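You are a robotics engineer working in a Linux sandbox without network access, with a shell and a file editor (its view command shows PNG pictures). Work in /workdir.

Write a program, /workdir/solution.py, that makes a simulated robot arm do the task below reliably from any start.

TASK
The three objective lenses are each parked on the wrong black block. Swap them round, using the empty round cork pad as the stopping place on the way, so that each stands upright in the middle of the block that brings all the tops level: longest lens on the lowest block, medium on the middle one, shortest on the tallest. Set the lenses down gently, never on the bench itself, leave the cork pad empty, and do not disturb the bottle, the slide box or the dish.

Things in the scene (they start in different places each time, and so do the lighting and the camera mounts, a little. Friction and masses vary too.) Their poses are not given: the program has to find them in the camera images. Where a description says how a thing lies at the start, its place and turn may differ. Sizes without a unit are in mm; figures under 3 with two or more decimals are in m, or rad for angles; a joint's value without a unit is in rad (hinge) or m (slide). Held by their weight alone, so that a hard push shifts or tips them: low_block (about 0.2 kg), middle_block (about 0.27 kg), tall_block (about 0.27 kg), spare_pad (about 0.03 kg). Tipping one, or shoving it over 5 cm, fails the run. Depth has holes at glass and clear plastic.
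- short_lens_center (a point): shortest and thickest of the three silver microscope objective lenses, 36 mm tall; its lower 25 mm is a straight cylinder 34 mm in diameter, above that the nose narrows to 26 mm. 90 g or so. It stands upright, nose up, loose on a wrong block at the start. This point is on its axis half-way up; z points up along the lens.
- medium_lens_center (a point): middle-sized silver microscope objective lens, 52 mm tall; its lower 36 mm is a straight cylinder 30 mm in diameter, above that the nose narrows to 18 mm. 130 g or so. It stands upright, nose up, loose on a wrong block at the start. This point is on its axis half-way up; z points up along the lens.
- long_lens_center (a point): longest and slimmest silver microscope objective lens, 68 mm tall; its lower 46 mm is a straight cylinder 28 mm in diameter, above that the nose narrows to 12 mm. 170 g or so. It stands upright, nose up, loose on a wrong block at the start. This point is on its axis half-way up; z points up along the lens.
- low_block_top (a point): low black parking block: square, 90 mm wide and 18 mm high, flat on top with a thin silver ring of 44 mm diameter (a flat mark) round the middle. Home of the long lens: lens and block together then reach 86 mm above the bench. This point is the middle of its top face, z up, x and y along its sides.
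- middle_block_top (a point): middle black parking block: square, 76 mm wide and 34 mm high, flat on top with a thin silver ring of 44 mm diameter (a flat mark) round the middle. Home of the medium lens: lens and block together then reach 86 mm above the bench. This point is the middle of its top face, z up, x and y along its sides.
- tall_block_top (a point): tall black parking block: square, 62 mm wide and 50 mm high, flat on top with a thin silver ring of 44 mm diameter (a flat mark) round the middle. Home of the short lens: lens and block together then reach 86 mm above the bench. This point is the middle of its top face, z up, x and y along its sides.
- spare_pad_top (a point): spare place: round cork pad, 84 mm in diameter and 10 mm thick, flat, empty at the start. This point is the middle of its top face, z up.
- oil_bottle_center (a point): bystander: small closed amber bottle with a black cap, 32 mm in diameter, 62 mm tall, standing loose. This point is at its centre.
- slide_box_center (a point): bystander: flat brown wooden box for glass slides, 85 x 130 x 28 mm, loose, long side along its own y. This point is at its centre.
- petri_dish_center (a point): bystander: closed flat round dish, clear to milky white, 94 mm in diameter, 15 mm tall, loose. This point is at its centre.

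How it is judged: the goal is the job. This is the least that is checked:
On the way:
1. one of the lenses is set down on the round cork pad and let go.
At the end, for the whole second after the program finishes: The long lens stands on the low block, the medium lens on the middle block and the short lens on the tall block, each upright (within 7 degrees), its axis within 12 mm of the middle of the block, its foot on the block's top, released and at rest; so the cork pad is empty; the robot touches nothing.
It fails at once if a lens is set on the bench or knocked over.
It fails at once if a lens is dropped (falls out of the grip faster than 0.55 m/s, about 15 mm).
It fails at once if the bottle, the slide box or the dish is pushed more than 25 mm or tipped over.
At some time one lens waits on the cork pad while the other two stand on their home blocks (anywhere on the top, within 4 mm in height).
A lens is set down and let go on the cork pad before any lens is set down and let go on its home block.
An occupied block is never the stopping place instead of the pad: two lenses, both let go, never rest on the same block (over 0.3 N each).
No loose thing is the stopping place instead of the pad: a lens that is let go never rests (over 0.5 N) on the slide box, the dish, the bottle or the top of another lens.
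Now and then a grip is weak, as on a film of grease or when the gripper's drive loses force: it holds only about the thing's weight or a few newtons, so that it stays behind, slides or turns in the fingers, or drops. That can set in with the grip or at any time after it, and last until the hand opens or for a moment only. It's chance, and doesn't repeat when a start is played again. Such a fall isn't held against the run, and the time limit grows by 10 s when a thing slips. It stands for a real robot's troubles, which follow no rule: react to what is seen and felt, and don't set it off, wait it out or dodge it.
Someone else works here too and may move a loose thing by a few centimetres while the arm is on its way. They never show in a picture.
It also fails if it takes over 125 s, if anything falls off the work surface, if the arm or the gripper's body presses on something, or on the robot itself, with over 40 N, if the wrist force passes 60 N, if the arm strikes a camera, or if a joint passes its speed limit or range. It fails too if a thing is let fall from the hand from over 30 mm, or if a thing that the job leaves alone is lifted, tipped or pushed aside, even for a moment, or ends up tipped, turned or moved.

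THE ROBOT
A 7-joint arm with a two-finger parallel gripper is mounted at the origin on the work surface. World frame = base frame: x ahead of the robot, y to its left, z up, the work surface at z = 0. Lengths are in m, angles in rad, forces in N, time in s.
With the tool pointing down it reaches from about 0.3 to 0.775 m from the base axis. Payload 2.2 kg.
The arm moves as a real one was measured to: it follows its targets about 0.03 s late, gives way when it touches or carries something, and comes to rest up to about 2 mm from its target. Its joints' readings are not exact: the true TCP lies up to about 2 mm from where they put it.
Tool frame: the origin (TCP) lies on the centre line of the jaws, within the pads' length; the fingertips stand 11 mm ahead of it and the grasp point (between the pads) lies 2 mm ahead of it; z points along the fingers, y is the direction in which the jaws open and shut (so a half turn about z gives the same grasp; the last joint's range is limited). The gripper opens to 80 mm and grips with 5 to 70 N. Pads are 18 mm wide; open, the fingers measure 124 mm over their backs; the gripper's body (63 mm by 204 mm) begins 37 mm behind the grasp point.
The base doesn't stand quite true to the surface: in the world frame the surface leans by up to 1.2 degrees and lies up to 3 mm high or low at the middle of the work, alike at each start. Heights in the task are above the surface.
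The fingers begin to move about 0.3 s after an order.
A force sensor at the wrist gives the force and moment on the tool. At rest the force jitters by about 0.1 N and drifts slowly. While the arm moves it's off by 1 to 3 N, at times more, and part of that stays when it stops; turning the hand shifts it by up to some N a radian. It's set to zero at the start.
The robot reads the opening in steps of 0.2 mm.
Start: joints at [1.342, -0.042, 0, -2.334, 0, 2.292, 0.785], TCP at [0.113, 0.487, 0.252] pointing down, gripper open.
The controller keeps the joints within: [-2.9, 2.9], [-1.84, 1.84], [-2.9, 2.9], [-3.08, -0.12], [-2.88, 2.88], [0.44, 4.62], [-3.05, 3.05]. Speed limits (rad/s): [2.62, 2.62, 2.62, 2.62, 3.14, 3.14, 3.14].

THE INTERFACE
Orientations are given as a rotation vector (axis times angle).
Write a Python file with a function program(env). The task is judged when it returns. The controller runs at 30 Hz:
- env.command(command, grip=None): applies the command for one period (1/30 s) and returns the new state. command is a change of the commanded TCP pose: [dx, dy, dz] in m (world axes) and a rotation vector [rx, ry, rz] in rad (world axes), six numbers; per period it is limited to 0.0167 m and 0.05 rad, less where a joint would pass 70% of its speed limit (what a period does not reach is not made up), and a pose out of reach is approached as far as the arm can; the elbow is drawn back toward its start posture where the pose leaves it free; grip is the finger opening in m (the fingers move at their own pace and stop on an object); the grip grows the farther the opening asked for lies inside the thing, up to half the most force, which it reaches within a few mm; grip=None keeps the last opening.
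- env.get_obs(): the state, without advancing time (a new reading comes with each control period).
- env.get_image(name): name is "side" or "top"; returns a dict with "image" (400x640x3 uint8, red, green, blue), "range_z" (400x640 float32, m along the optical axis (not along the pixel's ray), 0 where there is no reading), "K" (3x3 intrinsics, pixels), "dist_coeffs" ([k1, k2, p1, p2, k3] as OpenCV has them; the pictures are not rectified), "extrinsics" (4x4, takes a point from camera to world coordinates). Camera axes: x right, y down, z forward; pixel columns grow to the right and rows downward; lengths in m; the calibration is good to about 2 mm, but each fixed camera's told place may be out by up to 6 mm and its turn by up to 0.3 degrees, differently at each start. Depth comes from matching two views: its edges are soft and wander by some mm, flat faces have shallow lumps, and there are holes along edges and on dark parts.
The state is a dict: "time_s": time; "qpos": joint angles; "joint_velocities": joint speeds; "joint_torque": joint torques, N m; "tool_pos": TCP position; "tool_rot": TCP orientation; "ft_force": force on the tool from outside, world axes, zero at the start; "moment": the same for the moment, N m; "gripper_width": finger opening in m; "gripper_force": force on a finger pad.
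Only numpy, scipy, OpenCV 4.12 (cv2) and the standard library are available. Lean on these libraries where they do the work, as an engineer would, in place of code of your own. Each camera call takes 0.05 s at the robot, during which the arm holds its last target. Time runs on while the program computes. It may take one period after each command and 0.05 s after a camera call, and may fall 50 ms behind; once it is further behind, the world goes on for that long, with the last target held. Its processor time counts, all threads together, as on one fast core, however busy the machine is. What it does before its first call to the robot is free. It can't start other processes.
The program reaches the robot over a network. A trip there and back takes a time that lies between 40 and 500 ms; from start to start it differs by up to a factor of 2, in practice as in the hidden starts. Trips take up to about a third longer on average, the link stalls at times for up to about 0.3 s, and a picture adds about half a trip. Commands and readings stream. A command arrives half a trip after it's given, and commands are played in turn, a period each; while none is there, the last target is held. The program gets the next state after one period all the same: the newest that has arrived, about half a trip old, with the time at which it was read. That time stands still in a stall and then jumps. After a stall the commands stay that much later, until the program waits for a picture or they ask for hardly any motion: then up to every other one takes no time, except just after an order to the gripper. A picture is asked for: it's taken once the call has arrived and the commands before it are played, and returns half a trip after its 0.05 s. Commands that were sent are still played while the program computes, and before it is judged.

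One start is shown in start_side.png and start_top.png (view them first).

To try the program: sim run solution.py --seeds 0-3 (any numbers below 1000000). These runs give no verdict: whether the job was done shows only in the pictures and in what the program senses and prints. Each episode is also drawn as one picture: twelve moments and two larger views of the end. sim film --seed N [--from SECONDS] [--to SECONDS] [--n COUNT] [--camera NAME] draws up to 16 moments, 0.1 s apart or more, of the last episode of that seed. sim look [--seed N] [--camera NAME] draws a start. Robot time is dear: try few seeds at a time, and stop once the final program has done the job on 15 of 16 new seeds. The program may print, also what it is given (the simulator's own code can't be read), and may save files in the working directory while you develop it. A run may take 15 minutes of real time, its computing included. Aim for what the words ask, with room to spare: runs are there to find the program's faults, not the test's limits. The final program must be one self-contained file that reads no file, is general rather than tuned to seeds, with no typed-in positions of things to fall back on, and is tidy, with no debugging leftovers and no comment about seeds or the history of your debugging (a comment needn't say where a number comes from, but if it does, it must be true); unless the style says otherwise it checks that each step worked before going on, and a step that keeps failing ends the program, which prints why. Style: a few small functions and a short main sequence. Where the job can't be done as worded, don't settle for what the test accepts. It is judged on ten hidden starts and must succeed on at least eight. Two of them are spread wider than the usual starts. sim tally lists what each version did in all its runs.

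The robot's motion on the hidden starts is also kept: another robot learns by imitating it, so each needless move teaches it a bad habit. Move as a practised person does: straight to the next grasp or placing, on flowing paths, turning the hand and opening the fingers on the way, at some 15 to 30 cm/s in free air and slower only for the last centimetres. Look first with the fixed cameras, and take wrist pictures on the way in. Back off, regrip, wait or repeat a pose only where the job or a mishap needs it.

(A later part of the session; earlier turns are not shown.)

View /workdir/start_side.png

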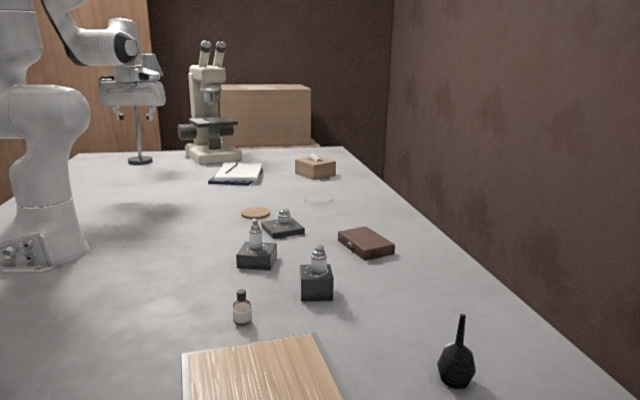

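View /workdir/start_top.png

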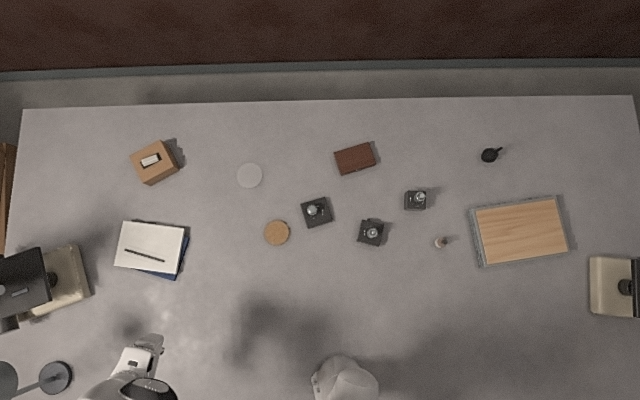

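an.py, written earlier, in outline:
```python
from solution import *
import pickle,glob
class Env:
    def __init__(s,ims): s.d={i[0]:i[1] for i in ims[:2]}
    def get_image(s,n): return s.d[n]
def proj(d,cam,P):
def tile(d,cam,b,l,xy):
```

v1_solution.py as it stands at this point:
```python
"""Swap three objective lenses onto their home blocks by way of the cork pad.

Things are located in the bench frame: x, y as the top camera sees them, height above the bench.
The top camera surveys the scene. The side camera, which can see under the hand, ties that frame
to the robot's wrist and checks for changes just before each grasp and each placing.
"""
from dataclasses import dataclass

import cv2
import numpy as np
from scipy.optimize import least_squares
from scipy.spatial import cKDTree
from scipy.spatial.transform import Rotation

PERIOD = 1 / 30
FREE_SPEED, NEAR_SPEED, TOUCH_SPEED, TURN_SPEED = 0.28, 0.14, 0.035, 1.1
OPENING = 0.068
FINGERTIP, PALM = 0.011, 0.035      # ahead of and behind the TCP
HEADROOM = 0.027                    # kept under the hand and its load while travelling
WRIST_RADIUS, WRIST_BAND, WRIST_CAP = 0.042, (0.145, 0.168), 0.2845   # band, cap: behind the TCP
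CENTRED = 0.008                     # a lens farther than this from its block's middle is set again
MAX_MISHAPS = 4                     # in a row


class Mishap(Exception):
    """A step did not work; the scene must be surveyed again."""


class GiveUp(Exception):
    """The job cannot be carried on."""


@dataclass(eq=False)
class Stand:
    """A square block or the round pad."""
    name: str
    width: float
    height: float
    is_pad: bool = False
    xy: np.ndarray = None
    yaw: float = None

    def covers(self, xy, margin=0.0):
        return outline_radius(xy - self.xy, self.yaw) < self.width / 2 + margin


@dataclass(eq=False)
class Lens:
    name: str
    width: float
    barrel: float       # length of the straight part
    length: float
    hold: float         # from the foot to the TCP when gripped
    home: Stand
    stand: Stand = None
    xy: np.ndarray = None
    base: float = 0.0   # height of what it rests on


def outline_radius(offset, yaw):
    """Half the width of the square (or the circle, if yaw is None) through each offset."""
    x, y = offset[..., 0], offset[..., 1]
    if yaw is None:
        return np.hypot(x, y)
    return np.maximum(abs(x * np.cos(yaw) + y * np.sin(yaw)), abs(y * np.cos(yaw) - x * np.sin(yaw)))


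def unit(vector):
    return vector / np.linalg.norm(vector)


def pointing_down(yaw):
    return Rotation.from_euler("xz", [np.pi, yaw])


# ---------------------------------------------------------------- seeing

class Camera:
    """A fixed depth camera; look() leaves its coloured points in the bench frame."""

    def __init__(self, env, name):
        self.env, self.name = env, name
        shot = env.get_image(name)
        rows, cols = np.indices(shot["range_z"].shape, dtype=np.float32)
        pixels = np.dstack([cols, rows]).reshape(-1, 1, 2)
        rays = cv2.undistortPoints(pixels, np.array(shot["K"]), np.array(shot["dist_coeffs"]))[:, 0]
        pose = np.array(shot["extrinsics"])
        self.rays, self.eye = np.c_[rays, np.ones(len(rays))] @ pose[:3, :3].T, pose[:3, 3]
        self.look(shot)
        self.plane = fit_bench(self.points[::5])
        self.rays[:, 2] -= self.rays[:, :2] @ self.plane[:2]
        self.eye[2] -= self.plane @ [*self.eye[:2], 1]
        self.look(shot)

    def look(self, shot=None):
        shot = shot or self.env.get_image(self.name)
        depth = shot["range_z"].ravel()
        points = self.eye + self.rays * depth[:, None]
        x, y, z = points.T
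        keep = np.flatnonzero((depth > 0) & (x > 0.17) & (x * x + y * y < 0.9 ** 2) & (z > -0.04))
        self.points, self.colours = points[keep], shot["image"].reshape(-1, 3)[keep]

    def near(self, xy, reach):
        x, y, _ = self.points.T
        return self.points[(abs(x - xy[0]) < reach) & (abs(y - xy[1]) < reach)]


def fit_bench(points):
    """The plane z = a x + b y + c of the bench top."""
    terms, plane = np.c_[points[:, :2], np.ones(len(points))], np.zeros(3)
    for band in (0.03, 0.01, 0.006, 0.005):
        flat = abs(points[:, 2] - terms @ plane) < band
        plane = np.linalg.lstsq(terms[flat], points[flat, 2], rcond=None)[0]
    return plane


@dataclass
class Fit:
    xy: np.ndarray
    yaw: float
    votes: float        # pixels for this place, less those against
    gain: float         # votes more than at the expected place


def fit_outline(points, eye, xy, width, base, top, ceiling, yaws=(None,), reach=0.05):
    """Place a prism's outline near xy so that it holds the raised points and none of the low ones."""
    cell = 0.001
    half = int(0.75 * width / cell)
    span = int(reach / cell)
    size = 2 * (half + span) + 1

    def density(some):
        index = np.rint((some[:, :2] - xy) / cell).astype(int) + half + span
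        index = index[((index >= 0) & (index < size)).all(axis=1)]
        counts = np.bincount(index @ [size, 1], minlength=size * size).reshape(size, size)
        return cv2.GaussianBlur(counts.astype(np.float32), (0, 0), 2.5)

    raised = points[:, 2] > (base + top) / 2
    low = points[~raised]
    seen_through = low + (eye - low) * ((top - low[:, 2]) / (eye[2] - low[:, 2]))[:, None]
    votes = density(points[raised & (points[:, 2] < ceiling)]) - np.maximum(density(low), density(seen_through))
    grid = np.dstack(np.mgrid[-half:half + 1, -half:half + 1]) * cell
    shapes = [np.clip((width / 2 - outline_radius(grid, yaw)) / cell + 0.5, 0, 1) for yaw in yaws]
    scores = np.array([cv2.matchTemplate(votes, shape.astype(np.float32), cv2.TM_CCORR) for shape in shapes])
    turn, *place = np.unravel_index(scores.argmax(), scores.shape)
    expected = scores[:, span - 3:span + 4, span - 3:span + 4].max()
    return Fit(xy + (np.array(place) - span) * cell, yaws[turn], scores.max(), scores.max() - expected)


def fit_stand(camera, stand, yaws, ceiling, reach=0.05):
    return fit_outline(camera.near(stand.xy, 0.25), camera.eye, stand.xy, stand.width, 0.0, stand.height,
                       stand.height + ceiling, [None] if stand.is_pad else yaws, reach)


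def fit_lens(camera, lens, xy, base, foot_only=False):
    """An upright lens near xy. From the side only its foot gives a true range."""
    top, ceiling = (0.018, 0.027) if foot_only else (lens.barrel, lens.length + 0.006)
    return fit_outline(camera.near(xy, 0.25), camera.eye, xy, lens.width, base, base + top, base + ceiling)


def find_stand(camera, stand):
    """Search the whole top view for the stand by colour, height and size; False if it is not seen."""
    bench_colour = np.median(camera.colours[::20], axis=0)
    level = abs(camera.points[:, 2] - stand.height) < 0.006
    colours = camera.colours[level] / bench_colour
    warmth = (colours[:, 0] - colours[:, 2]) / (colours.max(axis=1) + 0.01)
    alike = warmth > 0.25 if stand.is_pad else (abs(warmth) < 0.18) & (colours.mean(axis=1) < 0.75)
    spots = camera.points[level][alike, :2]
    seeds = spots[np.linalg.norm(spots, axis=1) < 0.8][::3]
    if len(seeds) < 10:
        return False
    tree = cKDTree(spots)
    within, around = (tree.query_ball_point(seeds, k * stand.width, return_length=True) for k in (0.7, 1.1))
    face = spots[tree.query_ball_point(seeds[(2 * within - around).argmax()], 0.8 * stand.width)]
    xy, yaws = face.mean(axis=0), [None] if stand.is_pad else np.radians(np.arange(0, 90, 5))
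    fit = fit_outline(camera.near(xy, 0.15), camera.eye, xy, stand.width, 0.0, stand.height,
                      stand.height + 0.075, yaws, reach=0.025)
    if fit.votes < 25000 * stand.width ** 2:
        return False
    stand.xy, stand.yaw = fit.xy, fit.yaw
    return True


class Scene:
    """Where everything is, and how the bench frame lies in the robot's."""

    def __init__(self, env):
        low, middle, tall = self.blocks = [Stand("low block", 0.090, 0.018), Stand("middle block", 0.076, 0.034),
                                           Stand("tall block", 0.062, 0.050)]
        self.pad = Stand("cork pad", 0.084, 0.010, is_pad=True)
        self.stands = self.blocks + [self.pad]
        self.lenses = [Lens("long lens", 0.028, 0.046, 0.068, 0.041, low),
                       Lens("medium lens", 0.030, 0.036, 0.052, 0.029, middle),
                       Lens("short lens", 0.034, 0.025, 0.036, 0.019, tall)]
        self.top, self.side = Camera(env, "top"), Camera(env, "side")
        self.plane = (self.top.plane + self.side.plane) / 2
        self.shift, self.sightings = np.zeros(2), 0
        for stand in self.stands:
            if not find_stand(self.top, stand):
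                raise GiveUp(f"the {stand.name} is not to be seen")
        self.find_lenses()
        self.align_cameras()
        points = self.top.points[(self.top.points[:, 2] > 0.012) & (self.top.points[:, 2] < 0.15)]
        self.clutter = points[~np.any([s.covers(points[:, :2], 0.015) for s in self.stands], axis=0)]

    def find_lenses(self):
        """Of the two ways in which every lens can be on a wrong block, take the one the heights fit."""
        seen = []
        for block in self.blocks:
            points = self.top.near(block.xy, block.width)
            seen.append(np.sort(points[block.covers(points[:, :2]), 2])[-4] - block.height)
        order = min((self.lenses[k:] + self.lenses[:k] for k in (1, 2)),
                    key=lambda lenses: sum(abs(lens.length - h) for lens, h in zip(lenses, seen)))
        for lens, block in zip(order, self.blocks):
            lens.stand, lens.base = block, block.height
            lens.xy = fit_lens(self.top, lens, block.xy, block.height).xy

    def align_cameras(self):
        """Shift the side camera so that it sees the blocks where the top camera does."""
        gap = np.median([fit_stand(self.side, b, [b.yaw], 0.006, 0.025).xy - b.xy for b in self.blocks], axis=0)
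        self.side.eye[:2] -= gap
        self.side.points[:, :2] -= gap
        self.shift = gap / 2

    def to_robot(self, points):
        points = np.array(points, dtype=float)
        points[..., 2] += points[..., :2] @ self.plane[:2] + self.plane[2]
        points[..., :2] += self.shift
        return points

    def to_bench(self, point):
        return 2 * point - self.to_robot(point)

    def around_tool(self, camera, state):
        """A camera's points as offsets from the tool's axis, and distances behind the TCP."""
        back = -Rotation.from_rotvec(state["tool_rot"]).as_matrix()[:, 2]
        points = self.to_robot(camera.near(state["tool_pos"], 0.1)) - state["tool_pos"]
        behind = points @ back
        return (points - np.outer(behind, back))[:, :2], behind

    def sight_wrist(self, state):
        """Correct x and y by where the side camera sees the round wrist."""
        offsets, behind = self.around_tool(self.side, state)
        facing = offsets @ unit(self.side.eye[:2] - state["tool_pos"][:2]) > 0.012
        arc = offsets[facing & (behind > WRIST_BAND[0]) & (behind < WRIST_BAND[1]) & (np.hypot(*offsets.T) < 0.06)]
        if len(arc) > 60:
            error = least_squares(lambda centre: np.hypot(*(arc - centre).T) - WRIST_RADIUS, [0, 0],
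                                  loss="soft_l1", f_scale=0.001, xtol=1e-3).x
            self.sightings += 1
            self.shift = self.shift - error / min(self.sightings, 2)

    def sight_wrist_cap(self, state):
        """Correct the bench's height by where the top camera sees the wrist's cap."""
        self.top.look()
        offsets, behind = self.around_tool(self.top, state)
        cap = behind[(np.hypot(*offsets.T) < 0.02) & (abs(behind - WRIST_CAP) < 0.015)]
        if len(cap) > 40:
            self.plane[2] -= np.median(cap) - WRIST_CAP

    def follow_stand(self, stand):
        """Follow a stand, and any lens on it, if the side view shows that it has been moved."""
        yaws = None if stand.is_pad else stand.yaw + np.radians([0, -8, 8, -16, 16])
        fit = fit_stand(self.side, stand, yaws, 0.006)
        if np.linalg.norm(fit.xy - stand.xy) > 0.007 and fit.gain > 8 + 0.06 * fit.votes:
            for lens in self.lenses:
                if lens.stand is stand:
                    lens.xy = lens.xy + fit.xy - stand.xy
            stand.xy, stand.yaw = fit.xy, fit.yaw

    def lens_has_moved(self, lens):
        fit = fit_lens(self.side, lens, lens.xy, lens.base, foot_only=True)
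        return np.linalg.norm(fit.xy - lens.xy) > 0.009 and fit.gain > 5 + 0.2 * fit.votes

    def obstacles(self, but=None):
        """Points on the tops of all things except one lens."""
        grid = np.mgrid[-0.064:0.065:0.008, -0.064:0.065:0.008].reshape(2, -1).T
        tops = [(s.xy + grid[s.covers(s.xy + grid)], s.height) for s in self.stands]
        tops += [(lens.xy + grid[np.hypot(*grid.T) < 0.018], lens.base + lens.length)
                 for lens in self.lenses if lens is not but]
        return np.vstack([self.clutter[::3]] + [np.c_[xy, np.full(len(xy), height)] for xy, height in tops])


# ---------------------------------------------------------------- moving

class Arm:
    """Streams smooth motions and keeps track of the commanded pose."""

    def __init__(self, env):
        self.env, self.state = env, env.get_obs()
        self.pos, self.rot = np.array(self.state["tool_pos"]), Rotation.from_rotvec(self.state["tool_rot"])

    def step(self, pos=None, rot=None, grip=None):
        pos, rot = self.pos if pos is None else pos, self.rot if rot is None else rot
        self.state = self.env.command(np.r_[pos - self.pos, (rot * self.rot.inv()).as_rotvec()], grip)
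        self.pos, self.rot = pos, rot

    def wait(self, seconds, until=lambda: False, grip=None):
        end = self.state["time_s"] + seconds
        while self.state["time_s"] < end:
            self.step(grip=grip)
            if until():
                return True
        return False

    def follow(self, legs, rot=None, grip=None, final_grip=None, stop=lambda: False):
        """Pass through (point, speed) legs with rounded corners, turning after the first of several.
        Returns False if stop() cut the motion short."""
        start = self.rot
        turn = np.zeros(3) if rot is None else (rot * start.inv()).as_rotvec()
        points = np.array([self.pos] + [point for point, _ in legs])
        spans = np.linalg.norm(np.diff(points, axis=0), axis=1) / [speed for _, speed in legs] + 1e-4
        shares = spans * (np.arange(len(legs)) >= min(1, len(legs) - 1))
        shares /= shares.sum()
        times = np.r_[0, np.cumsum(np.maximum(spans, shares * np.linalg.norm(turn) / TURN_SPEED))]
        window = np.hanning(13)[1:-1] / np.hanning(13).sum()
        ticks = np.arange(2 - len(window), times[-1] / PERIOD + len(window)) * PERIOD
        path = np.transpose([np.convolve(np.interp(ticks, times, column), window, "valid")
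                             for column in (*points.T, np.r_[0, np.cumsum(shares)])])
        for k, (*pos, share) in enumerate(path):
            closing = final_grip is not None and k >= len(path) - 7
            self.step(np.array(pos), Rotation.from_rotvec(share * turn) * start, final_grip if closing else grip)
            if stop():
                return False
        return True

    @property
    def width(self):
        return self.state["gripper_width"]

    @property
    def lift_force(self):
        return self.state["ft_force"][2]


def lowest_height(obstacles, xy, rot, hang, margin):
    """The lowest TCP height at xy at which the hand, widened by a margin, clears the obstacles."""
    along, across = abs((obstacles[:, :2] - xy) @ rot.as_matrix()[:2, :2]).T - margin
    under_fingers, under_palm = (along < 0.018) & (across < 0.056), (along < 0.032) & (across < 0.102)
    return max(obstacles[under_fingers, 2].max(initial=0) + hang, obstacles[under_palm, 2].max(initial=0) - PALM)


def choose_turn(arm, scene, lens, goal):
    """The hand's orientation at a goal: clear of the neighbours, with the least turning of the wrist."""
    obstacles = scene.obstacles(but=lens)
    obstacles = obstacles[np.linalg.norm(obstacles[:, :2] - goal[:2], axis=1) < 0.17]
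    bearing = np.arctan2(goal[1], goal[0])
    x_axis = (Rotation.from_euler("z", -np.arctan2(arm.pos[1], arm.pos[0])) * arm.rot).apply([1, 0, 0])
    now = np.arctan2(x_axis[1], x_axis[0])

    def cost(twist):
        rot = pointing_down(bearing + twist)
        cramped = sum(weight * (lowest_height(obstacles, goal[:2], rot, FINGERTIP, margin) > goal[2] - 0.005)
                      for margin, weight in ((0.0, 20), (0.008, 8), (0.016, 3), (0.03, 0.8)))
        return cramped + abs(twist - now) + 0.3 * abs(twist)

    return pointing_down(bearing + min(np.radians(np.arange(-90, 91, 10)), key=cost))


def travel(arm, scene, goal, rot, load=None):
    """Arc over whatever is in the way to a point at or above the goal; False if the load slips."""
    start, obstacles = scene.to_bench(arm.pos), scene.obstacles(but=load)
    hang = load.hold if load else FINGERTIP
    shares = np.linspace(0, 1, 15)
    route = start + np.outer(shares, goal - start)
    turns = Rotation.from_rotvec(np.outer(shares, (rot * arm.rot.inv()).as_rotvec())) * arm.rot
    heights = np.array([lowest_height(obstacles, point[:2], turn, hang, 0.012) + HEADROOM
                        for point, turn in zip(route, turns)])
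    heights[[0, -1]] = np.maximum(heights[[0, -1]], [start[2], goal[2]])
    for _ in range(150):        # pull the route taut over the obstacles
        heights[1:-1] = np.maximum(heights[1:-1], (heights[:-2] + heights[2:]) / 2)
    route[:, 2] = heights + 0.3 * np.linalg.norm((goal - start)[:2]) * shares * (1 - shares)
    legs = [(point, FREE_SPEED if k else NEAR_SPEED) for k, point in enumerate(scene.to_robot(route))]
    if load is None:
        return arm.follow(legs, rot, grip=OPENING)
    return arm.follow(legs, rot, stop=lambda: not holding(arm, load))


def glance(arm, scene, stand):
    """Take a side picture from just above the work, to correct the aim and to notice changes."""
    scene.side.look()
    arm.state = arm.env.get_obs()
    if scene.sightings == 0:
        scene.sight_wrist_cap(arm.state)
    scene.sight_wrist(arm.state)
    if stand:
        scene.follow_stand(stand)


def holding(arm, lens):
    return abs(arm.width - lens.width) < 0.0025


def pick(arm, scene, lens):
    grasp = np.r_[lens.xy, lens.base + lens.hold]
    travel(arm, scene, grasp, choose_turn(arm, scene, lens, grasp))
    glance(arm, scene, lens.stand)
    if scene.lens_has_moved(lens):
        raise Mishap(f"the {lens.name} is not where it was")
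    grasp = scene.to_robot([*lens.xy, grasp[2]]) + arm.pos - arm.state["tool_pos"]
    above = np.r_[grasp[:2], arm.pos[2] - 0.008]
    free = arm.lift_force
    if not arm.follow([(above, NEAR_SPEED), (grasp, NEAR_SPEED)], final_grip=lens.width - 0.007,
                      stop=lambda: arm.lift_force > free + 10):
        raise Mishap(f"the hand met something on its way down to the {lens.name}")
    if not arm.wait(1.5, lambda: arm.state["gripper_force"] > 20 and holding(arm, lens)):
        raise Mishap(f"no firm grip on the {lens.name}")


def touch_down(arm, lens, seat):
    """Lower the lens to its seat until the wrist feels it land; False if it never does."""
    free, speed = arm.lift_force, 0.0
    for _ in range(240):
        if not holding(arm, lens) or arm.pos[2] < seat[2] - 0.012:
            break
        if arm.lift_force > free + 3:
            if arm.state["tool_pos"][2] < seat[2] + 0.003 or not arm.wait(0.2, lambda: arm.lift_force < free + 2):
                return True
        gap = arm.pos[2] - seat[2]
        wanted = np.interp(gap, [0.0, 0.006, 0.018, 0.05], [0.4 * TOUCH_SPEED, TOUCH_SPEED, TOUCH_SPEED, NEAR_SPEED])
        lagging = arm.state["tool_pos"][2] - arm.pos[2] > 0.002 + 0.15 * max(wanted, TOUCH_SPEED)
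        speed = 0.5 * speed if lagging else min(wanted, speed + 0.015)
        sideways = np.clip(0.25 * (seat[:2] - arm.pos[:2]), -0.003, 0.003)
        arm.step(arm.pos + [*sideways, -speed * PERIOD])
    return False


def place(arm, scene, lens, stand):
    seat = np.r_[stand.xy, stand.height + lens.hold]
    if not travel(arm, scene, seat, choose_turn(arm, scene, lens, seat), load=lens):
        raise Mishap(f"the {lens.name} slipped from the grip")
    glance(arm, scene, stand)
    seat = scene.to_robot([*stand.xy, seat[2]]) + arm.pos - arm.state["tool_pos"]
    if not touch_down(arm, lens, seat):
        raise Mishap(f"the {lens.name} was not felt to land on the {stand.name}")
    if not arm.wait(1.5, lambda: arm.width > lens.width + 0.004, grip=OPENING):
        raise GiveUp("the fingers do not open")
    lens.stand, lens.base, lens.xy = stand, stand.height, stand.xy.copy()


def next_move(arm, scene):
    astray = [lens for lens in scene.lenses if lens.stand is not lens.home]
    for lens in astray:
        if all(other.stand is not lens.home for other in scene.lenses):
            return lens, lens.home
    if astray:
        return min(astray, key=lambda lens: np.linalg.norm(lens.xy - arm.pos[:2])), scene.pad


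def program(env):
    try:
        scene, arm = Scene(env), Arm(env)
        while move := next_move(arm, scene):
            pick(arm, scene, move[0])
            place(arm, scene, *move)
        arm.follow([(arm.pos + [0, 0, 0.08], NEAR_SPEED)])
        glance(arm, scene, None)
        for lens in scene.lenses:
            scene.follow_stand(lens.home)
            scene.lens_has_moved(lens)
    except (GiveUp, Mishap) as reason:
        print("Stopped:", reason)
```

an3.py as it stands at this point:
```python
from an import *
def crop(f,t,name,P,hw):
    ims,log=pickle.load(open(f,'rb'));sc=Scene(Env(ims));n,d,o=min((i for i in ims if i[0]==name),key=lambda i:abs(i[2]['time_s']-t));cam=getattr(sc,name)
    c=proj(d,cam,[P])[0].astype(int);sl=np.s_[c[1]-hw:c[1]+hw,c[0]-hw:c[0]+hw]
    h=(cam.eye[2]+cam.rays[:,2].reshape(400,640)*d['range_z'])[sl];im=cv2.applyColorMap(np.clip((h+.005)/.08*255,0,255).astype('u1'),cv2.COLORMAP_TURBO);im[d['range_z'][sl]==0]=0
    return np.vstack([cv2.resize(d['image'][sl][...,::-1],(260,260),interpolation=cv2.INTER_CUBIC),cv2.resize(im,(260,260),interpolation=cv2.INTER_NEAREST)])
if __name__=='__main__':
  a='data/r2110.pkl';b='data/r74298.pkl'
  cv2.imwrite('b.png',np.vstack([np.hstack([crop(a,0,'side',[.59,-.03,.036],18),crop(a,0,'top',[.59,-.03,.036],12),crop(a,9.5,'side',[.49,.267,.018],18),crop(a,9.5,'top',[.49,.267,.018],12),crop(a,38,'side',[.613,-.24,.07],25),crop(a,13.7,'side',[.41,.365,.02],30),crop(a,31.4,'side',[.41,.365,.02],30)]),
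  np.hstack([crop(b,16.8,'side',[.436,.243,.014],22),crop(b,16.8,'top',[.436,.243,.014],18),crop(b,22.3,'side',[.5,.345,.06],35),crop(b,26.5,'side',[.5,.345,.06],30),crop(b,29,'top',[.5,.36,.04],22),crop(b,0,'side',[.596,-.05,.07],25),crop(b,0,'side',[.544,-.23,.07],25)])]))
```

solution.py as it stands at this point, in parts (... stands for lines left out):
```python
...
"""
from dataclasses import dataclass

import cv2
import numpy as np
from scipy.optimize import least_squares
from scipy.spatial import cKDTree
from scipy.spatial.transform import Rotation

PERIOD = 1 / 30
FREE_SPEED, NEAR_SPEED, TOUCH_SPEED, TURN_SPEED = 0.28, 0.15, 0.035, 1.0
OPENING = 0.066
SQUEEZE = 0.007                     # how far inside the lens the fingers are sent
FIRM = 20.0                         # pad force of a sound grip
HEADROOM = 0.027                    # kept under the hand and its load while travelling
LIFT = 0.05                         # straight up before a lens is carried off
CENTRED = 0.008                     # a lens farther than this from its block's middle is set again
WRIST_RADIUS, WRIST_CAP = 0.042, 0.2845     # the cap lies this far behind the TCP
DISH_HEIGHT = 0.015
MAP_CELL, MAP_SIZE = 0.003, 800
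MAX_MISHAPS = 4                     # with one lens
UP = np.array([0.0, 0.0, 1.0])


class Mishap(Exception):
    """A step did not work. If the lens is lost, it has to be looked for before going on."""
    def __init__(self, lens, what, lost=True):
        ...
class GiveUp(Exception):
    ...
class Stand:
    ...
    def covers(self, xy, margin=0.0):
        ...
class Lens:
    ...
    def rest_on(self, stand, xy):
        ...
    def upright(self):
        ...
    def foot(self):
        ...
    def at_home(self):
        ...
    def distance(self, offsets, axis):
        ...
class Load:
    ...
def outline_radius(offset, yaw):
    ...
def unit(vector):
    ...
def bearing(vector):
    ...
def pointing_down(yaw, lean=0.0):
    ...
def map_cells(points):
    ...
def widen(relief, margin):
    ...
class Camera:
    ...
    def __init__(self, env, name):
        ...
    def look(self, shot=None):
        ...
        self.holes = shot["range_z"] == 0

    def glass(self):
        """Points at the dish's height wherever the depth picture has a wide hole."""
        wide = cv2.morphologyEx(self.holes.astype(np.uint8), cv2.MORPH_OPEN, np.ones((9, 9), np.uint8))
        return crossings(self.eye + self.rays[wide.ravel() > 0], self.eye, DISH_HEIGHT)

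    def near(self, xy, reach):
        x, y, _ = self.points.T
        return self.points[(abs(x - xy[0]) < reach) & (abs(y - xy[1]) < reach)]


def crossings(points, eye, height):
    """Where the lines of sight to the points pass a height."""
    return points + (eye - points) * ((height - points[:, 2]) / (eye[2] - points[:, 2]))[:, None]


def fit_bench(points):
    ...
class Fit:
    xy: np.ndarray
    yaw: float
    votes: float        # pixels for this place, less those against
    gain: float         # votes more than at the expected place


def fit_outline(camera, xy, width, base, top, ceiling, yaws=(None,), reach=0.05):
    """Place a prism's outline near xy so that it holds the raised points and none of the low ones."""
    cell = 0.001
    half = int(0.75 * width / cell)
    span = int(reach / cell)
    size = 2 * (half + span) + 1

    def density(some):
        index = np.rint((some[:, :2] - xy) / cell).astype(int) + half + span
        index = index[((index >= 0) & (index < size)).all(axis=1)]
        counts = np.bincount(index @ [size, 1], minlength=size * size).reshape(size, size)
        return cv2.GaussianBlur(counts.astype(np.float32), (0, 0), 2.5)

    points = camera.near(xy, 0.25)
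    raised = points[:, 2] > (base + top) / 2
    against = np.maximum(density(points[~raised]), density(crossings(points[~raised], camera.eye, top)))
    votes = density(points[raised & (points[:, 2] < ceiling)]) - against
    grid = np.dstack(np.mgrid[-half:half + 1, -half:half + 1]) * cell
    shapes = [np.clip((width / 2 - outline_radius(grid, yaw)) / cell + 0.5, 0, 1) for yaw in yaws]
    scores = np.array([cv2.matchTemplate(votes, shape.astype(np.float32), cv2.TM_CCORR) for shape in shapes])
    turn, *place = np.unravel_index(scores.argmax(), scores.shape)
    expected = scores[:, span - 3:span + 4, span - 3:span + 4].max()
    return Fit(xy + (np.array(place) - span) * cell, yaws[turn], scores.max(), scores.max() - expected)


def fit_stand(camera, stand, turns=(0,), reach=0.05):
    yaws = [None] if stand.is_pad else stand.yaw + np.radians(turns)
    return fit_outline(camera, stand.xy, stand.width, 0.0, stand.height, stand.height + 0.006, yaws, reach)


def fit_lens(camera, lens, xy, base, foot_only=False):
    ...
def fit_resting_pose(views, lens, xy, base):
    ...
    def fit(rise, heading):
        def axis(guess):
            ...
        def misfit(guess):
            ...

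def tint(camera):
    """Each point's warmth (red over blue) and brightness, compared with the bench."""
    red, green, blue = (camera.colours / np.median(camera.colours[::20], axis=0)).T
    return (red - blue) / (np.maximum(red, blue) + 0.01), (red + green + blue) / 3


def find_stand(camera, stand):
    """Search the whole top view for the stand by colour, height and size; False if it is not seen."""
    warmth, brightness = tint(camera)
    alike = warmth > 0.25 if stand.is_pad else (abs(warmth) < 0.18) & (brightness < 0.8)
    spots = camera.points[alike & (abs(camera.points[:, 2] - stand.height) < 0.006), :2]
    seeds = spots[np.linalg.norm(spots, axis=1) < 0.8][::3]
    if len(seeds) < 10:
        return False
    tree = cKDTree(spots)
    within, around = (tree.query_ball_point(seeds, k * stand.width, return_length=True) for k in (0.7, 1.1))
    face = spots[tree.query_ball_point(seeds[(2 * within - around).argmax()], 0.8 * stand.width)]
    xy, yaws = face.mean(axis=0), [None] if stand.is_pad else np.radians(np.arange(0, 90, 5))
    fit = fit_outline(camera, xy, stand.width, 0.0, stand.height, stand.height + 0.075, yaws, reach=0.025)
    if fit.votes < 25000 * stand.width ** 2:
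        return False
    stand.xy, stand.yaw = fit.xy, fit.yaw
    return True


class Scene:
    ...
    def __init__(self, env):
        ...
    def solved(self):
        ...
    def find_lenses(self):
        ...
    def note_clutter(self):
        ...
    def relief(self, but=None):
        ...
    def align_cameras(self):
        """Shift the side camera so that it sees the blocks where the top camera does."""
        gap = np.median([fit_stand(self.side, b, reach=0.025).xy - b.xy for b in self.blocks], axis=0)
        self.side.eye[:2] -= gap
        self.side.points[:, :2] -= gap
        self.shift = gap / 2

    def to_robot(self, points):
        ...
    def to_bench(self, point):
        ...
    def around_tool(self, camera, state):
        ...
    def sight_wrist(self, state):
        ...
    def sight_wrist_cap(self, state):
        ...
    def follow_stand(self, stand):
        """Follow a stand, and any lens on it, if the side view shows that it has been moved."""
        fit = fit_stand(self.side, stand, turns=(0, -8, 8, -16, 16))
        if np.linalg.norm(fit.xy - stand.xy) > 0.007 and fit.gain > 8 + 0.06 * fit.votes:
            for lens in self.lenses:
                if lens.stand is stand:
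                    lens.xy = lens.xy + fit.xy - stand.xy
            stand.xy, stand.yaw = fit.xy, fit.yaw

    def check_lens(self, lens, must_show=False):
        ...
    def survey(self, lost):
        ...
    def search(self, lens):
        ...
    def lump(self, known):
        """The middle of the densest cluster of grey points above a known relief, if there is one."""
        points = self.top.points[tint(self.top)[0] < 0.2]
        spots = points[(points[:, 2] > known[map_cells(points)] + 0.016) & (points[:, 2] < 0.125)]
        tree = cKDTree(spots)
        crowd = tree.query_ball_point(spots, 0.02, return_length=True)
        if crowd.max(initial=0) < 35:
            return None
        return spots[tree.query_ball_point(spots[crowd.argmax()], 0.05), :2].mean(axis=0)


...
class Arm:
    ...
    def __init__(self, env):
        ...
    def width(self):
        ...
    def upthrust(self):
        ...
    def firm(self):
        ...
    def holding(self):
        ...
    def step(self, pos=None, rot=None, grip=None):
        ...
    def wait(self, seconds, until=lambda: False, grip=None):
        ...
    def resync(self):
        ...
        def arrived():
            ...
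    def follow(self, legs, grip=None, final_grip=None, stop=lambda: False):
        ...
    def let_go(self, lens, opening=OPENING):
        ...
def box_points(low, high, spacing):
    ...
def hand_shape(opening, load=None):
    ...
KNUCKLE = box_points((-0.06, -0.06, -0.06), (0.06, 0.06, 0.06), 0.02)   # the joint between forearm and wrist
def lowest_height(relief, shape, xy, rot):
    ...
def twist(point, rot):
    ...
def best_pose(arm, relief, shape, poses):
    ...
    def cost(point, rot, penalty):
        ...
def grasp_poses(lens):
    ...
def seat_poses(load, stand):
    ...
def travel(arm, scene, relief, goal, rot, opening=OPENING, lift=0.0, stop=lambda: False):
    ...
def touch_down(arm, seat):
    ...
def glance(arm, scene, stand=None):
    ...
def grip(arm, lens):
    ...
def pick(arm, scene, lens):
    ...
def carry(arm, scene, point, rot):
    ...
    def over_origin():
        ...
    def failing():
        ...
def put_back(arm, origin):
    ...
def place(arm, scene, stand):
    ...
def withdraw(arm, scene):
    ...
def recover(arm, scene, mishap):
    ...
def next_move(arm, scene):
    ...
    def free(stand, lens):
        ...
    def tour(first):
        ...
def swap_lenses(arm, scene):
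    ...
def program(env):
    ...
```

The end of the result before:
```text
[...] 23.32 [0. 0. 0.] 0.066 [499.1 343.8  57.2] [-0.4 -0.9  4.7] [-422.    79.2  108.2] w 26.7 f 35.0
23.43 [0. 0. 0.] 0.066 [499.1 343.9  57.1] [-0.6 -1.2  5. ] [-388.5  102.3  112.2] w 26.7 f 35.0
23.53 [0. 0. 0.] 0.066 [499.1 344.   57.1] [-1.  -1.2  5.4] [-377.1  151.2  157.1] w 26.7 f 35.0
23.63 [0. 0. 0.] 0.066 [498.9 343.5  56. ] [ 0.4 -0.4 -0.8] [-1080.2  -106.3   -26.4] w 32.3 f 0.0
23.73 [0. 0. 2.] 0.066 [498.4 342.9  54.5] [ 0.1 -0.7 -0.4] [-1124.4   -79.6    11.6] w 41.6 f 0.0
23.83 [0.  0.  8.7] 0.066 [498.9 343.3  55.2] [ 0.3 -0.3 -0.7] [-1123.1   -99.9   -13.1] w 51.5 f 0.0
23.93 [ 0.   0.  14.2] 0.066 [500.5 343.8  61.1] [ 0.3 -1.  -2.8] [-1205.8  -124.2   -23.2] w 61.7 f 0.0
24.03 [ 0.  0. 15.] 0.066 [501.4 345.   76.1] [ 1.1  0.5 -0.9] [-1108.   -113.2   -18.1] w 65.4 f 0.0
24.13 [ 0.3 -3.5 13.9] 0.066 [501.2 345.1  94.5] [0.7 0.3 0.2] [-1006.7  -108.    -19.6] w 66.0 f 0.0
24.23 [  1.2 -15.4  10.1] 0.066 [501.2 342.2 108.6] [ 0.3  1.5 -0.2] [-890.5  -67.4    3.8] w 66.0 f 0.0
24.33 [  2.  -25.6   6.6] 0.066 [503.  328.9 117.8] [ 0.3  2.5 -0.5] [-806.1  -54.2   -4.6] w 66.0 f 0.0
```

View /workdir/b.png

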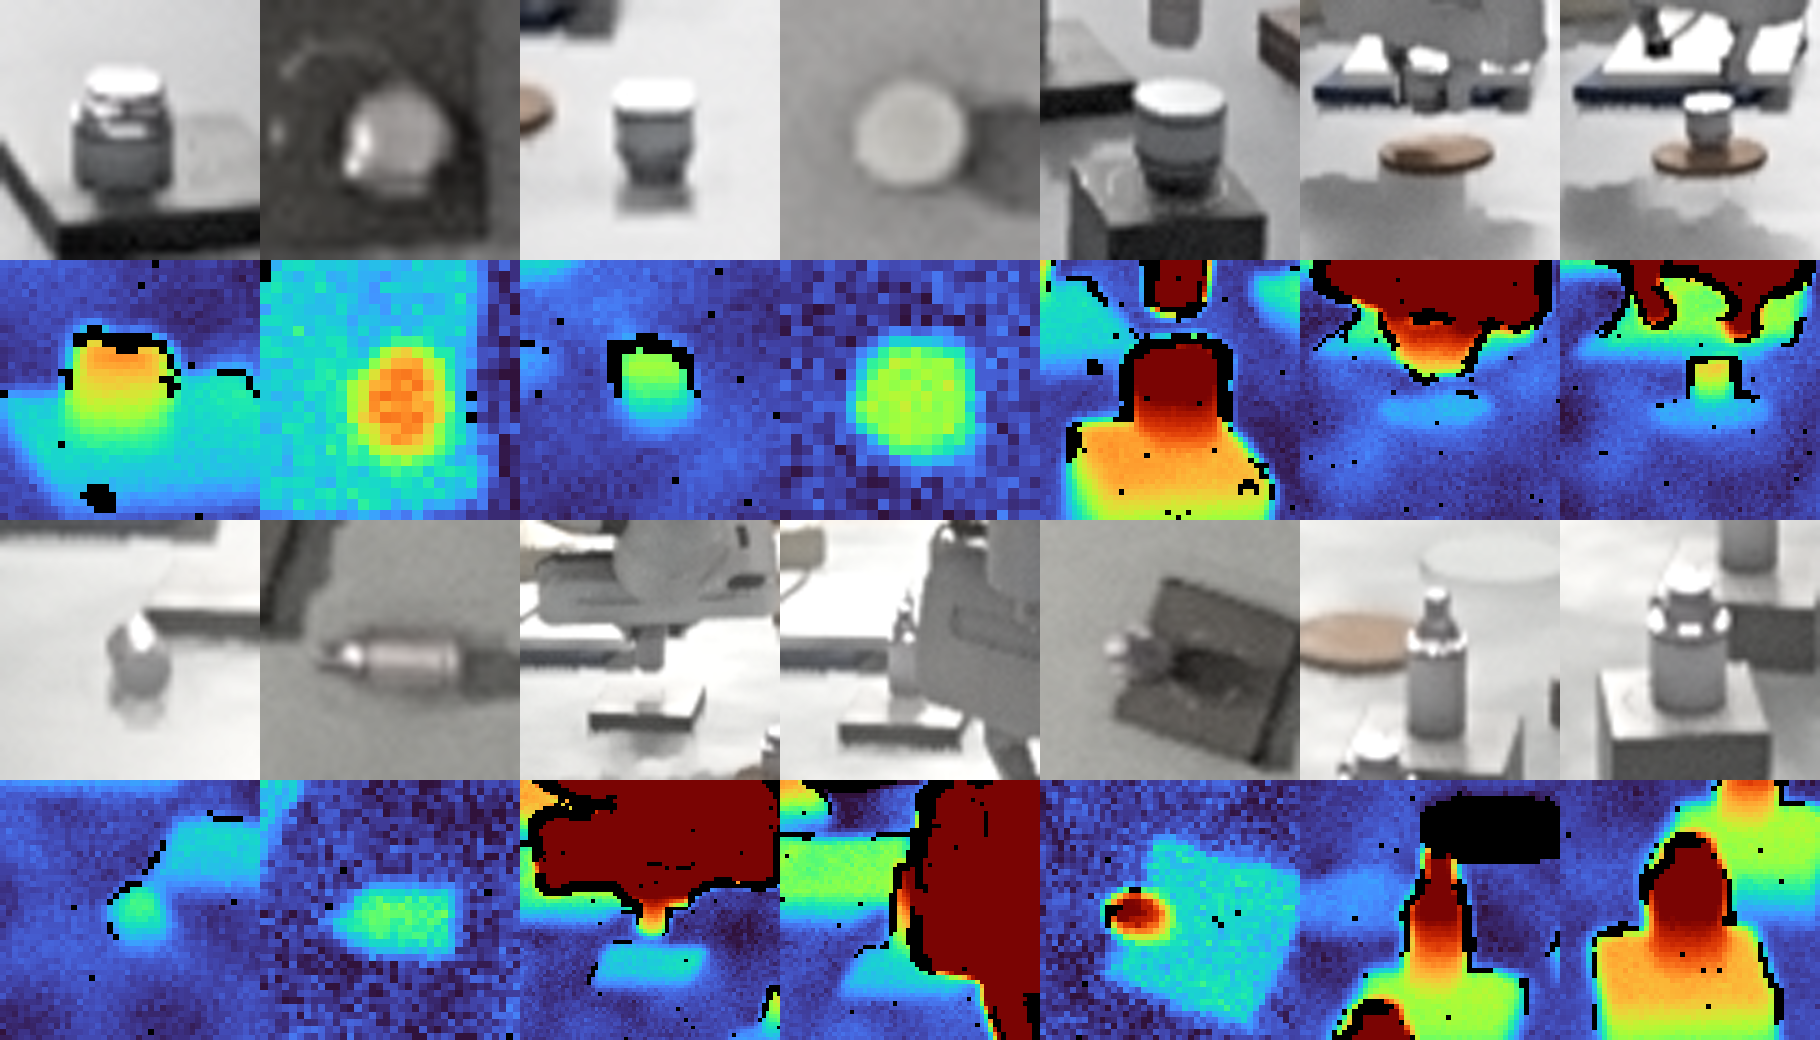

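```bash
cd /workdir; cat > ed.py <<'E'
s=open('solution.py').read()
def rep(a,b):
    global s
    assert s.count(a)==1,a
    s=s.replace(a,b)
def between(a,b,new):
    global s
    i=s.index(a);j=s.index(b,i) if b else len(s)
    s=s[:i]+new+s[j:]
def save(): open('solution.py','w').write(s)
E
python3 - <<'E'
from ed import *
rep('def fit_outline(camera, xy','def fit_outline(points, eye, xy')
rep('    points = camera.near(xy, 0.25)\n    raised','    raised')
rep('crossings(points[~raised], camera.eye, top)','crossings(points[~raised], eye, top)')
between('    def near(self','def crossings','''    def window(self, xy, reach):
        x, y, _ = self.points.T
        return (abs(x - xy[0]) < reach) & (abs(y - xy[1]) < reach)

    def near(self, xy, reach=0.25):
        return self.points[self.window(xy, reach)]


''')
between('def fit_stand','def find_stand','''def tint(colours):
    """Each colour's warmth (red over blue) and brightness, compared with the bench that most of them show."""
    red, green, blue = (colours / np.median(colours[::20], axis=0)).T
    return (red - blue) / (np.maximum(red, blue) + 0.01), (red + green + blue) / 3


def fit_stand(camera, stand, xy, yaws, reach=0.05, overhead=0.006):
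    """A stand near xy: a block by its height; the pad, which is too thin for that, by its colour."""
    window = camera.window(xy, 0.25)
    points = camera.points[window]
    if stand.is_pad:
        cork = tint(camera.colours[window])[0] > 0.14
        points, yaws = crossings(points, camera.eye, 0.8 * stand.height * cork)[points[:, 2] < 0.017], [None]
    return fit_outline(points, camera.eye, xy, stand.width, 0.0, stand.height, stand.height + overhead, yaws, reach)


def fit_lens(camera, lens, xy, base, foot_only=False):
    """An upright lens near xy. From the side only its foot gives a true range."""
    top, ceiling = (0.018, 0.027) if foot_only else (lens.barrel, lens.length + 0.006)
    return fit_outline(camera.near(xy), camera.eye, xy, lens.width, base, base + top, base + ceiling, reach=0.035)


def fit_resting_poses(points, eye, lens, xy, base):
    """(misfit, xy, axis) for a lens upright, on its nose and lying, by comparing blurred heights from above."""
    levels = base + np.arange(lens.length + 0.003, 0, -0.002)
    sight_lines = np.vstack([crossings(points, eye, level) for level in levels])
    spots = sight_lines[-len(points):]
    blur = np.exp(-cdist(spots, spots, "sqeuclidean") / (2 * DEPTH_BLUR ** 2))
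    blur /= blur.sum(axis=1, keepdims=True)

    def fit(rise, heading):
        def axis(guess):
            return rise * UP if rise else np.array([np.cos(guess[2]), np.sin(guess[2]), 0])

        def misfit(guess):
            middle = np.r_[guess[:2], base + (lens.length if rise else lens.width) / 2]
            solid = np.clip(0.5 - lens.distance(sight_lines - middle, axis(guess)) / 0.002, 0, 1)
            heights = 0.002 * np.maximum.accumulate(solid.reshape(len(levels), -1)).sum(axis=0)
            return blur @ heights - np.maximum(points[:, 2] - base, 0)

        best = least_squares(misfit, [*xy, heading], x_scale=[0.002, 0.002, 0.1], ftol=0.003, max_nfev=12)
        return best.cost, best.x[:2], axis(best.x)

    return [fit(1, 0), fit(-1, 0)] + [fit(0, heading) for heading in np.arange(6) * np.pi / 3]


''')
rep('from scipy.spatial.transform','from scipy.spatial.distance import cdist\nfrom scipy.spatial.transform')
rep('DISH_HEIGHT = 0.015','DISH_HEIGHT = 0.015\nDEPTH_BLUR = 0.003                  # of the top camera, on the bench')
rep('warmth, brightness = tint(camera)','warmth, brightness = tint(camera.colours)')
rep('tint(self.top)[0]','tint(self.top.colours)[0]')
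between('    xy, yaws = face.mean','    if fit.votes <','''    fit = fit_stand(camera, stand, face.mean(axis=0), np.radians(np.arange(0, 90, 5)), reach=0.025, overhead=0.075)
''')
rep('''        gap = np.median([fit_stand(self.side, b, reach=0.025).xy - b.xy for b in self.blocks], axis=0)''','''        gap = np.median([fit_stand(self.side, block, block.xy, [block.yaw], reach=0.025).xy - block.xy
                         for block in self.blocks], axis=0)''')
rep('fit_stand(self.side, stand, turns=(0, -8, 8, -16, 16))','fit_stand(self.side, stand, stand.xy, (stand.yaw or 0) + np.radians([0, -8, 8, -16, 16]))')
save()
E
cat > an4.py <<'E'
from an import *
import solution,time
print('pad side-top at start',[((fit_stand(sc.side,sc.pad,sc.pad.xy,0).xy-sc.pad.xy)*1e3).round().tolist() for sc in (Scene(Env(pickle.load(open(f,'rb'))[1])) for f in sorted(glob.glob('data/g*')))])
E=[]
for f in sorted(glob.glob('data/r*')+glob.glob('old/r*')):
    ims,log=pickle.load(open(f,'rb'));sc=Scene(Env(ims));tr=[];sc.top.env.d['top']=ims[3][1];sc.sight_wrist_cap(ims[3][2])
    for n,d,o in ims[1:]:
        if n=='side':
            sc.side.look(d);ft=fit_stand(sc.side,sc.pad,sc.pad.xy,0);tr.append('%.0fs:%d,%d'%(o['time_s'],*np.rint((ft.xy-sc.pad.xy)*1e3)))
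            if o['tool_pos'][0]>.3 and abs(o['tool_rot'][2])<.05: sc.sight_wrist(o)
    print(f,' '.join(tr));sc.top.look(ims[-1][1]);e=[]
    rel=[log[i][2] for i in range(1,len(log)) if log[i-1][2]['gripper_force']>30>log[i][2]['gripper_force']]
    for l in sc.lenses:
        xy=fit_lens(sc.top,l,l.home.xy,l.home.height).xy;c=[o for o in rel if np.hypot(*(o['tool_pos'][:2]-xy))<.03 and o['tool_pos'][2]<l.home.height+l.hold+.01]
        if c:
            P=sc.top.near(xy,.03);x2=fit_resting_poses(P,sc.top.eye,l,xy,l.home.height)[0][1]
            e.append(np.r_[xy+sc.shift-c[-1]['tool_pos'][:2],x2-xy,xy[1]]*1e3)
    print('   lens-tcp',*e);E+=e
print(np.mean(E,0),np.std(E,0))
for blur in (.002,.0027,.0034):
  solution.DEPTH_BLUR=blur;print(blur)
  ims,log=pickle.load(open('data/r2110.pkl','rb'));sc=Scene(Env(ims));l=sc.lenses[2]
  def t(tag,sc,l,xy,b):
    t0=time.time();r=fit_resting_poses(sc.top.near(xy,l.length/2+.012),sc.top.eye,l,xy,b);print(tag,np.array([x[0] for x in r])*1e4,round(time.time()-t0,2))
  for n,d,o in ims:
    if n=='top' and 8<o['time_s']<10: sc.top.look(d);t('inv',sc,l,np.array([.491,.267]),0)
  for f in sorted(glob.glob('data/g*')):
    sc=Scene(Env(pickle.load(open(f,'rb'))[1]));l=sc.lenses[2];t('up ',sc,l,l.xy,l.base)
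E
python3 an4.py
```

```text
pad side-top at start [[-3.0, -1.0], [-5.0, -6.0], [3.0, -2.0], [-1.0, 1.0], [2.0, -1.0], [1.0, 0.0]]
data/r2110.pkl 0s:1,-2 4s:-14,13 9s:-14,13 10s:-15,13 11s:-14,13 14s:-14,13 18s:-22,45 21s:-5,2 24s:-5,8 27s:-23,48 31s:-5,2 36s:-4,9 38s:-4,10
   lens-tcp [ -2.5   0.3  -0.6   0.2 -10.9] [  -1.1    4.4    0.    -0.2 -148.3] [   4.3   -1.7    0.7    0.2 -243. ]
data/r61249.pkl 0s:-5,-7 4s:-5,-8 7s:11,-18 10s:12,-17 13s:12,-15 16s:12,-16 17s:12,-15 18s:12,-14 21s:12,-17 24s:12,-17 28s:12,-17 30s:12,-15
   lens-tcp [ 0.4 -2.6 -1.1  0.8 80.1] [  -1.7   -0.     0.1    0.2 -131.8]
data/r66991.pkl 0s:1,0 3s:1,0 7s:1,-1 10s:1,-3 13s:1,-2 16s:1,-2 19s:1,-2 23s:1,-2 23s:1,-2 25s:1,-2 27s:1,-3 30s:1,-3 33s:1,-1 36s:1,-1
   lens-tcp [ -0.1   4.5   0.3   0.6 -77.4] [ 2.   4.1  0.4 -0.3 92.1] [  2.1   4.8  -0.4  -0.3 336.3]
data/r74298.pkl 0s:4,-3 3s:9,-7 6s:22,3 9s:24,26 17s:0,-2 17s:-1,-2 19s:-1,-1 22s:4,3 27s:-5,5 29s:-1,-2 29s:-1,-1 32s:0,1 34s:5,13 39s:-6,35 42s:42,50 45s:9,4 49s:8,24 51s:-7,50
   lens-tcp [ -2.1   0.8  -0.4   0.1 352. ] [  2.9   4.1  -0.7   0.5 -55.2] [  -0.4    3.     0.1    0.8 -223.9]
old/r2110.pkl 0s:1,-1 4s:-13,14 7s:-13,13 11s:-42,48 14s:-13,13 18s:-13,13 20s:-35,-4 25s:-13,13 29s:-13,14 32s:-13,14
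   lens-tcp [ 1.7  2.6  0.6 -0.3 -9.9] [   1.     1.1   -0.4   -0.  -153.3] [   1.4    1.     0.5   -0.  -242. ]
old/r33717.pkl 0s:0,3 3s:0,5 7s:1,4 10s:2,3 15s:0,3 18s:0,2 22s:2,2 26s:0,2 29s:0,4 32s:0,3
   lens-tcp [ 1.5 -0.1 -1.  -0.2 93.4] [  4.9   4.1   0.3  -0.2 366.4] [  -4.1   -0.3   -0.6    0.9 -351.8]
old/r48865.pkl 0s:-2,1 3s:-2,1 7s:-2,0 10s:-2,0 14s:-2,-1 17s:-2,-1 20s:-2,0 23s:-2,-1 27s:-2,1 29s:-2,1
   lens-tcp [  1.    1.1   1.3   1.2 349. ] [  2.5   2.2  -0.    0.2 -71.8] [  1.4   1.5   0.4   0.3 155.8]
old/r61249.pkl 0s:-4,-7 4s:12,-18 6s:12,-17 10s:13,-16 13s:13,-15 16s:13,-13 19s:13,-15 23s:13,-18
   lens-tcp [ 2.5 -1.9 -1.   1.2 79.1] [   1.5   -0.3   -0.6    0.4 -131.8]
[ 0.9  1.5 -0.1  0.3  2.4] [  2.1   2.2   0.6   0.5 206. ]
0.002
inv [25.5 25.1 29.1 26.1 43.  27.4 21.9 49. ] 0.06
inv [22.9 17.7 29.5 21.6 19.4 28.5 24.3 18.6] 0.06
inv [38.4 22.7 43.6 23.3 32.3 44.4 16.9 37.6] 0.06
inv [53.  32.1 41.3 34.3 29.8 36.4 28.2 41.7] 0.06
up  [12.7 36.4 39.3 34.  36.5 44.7 38.  37.7] 0.06
up  [ 8.5 21.5 30.  32.  35.6 27.6 41.5 28.1] 0.06
up  [20.8 40.5 33.1 50.8 48.1 40.  49.9 42. ] 0.07
up  [13.  31.8 41.7 42.5 35.4 43.  45.5 39. ] 0.06
up  [18.  19.8 24.2 17.9 33.4 30.6 21.7 27.7] 0.08
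up  [15.2 39.5 41.4 49.1 49.9 44.8 47.  46.3] 0.07
0.0027
inv [22.5 18.9 25.2 22.5 33.6 23.4 18.2 43.3] 0.07
inv [19.8 12.4 25.  18.4 17.  25.8 19.  16.5] 0.06
inv [35.4 17.2 33.8 21.4 29.2 25.6 15.7 34.8] 0.07
inv [48.8 25.5 35.9 30.1 25.2 33.2 26.3 38.1] 0.06
up  [ 9.  28.2 34.6 29.5 31.4 37.5 33.2 32.6] 0.06
up  [ 5.8 16.2 26.6 26.8 28.3 24.2 35.7 23.5] 0.06
up  [16.4 31.1 29.  43.3 43.5 33.4 42.8 36.2] 0.06
up  [10.3 24.2 34.2 36.7 30.2 37.  39.2 33.5] 0.06
up  [14.4 12.6 24.2 15.5 26.9 24.4 18.4 25.4] 0.07
up  [11.1 29.8 35.1 39.9 43.3 36.6 39.7 39.7] 0.07
0.0034
inv [21.7 16.4 23.6 21.9 31.8 18.5 18.4 40.3] 0.06
inv [19.1 10.3 23.7 18.4 16.3 24.4 19.2 17.1] 0.06
inv [34.9 15.8 34.2 20.5 19.9 20.  17.2 19.3] 0.08
inv [46.7 22.9 34.1 25.8 25.9 32.8 26.7 37. ] 0.08
up  [ 7.7 24.  31.2 27.6 28.1 34.  32.6 25.2] 0.06
up  [ 5.4 14.1 25.7 25.  26.4 23.2 28.  21.7] 0.06
up  [14.3 26.  25.6 38.7 33.9 29.8 38.4 30.9] 0.07
up  [ 9.7 20.4 30.1 33.1 28.  34.9 35.5 30.3] 0.07
up  [13.   9.4 18.5 14.1 24.6 21.7 17.5 21.9] 0.07
up  [ 9.5 24.6 31.6 35.1 39.7 32.7 35.2 36.1] 0.06
```

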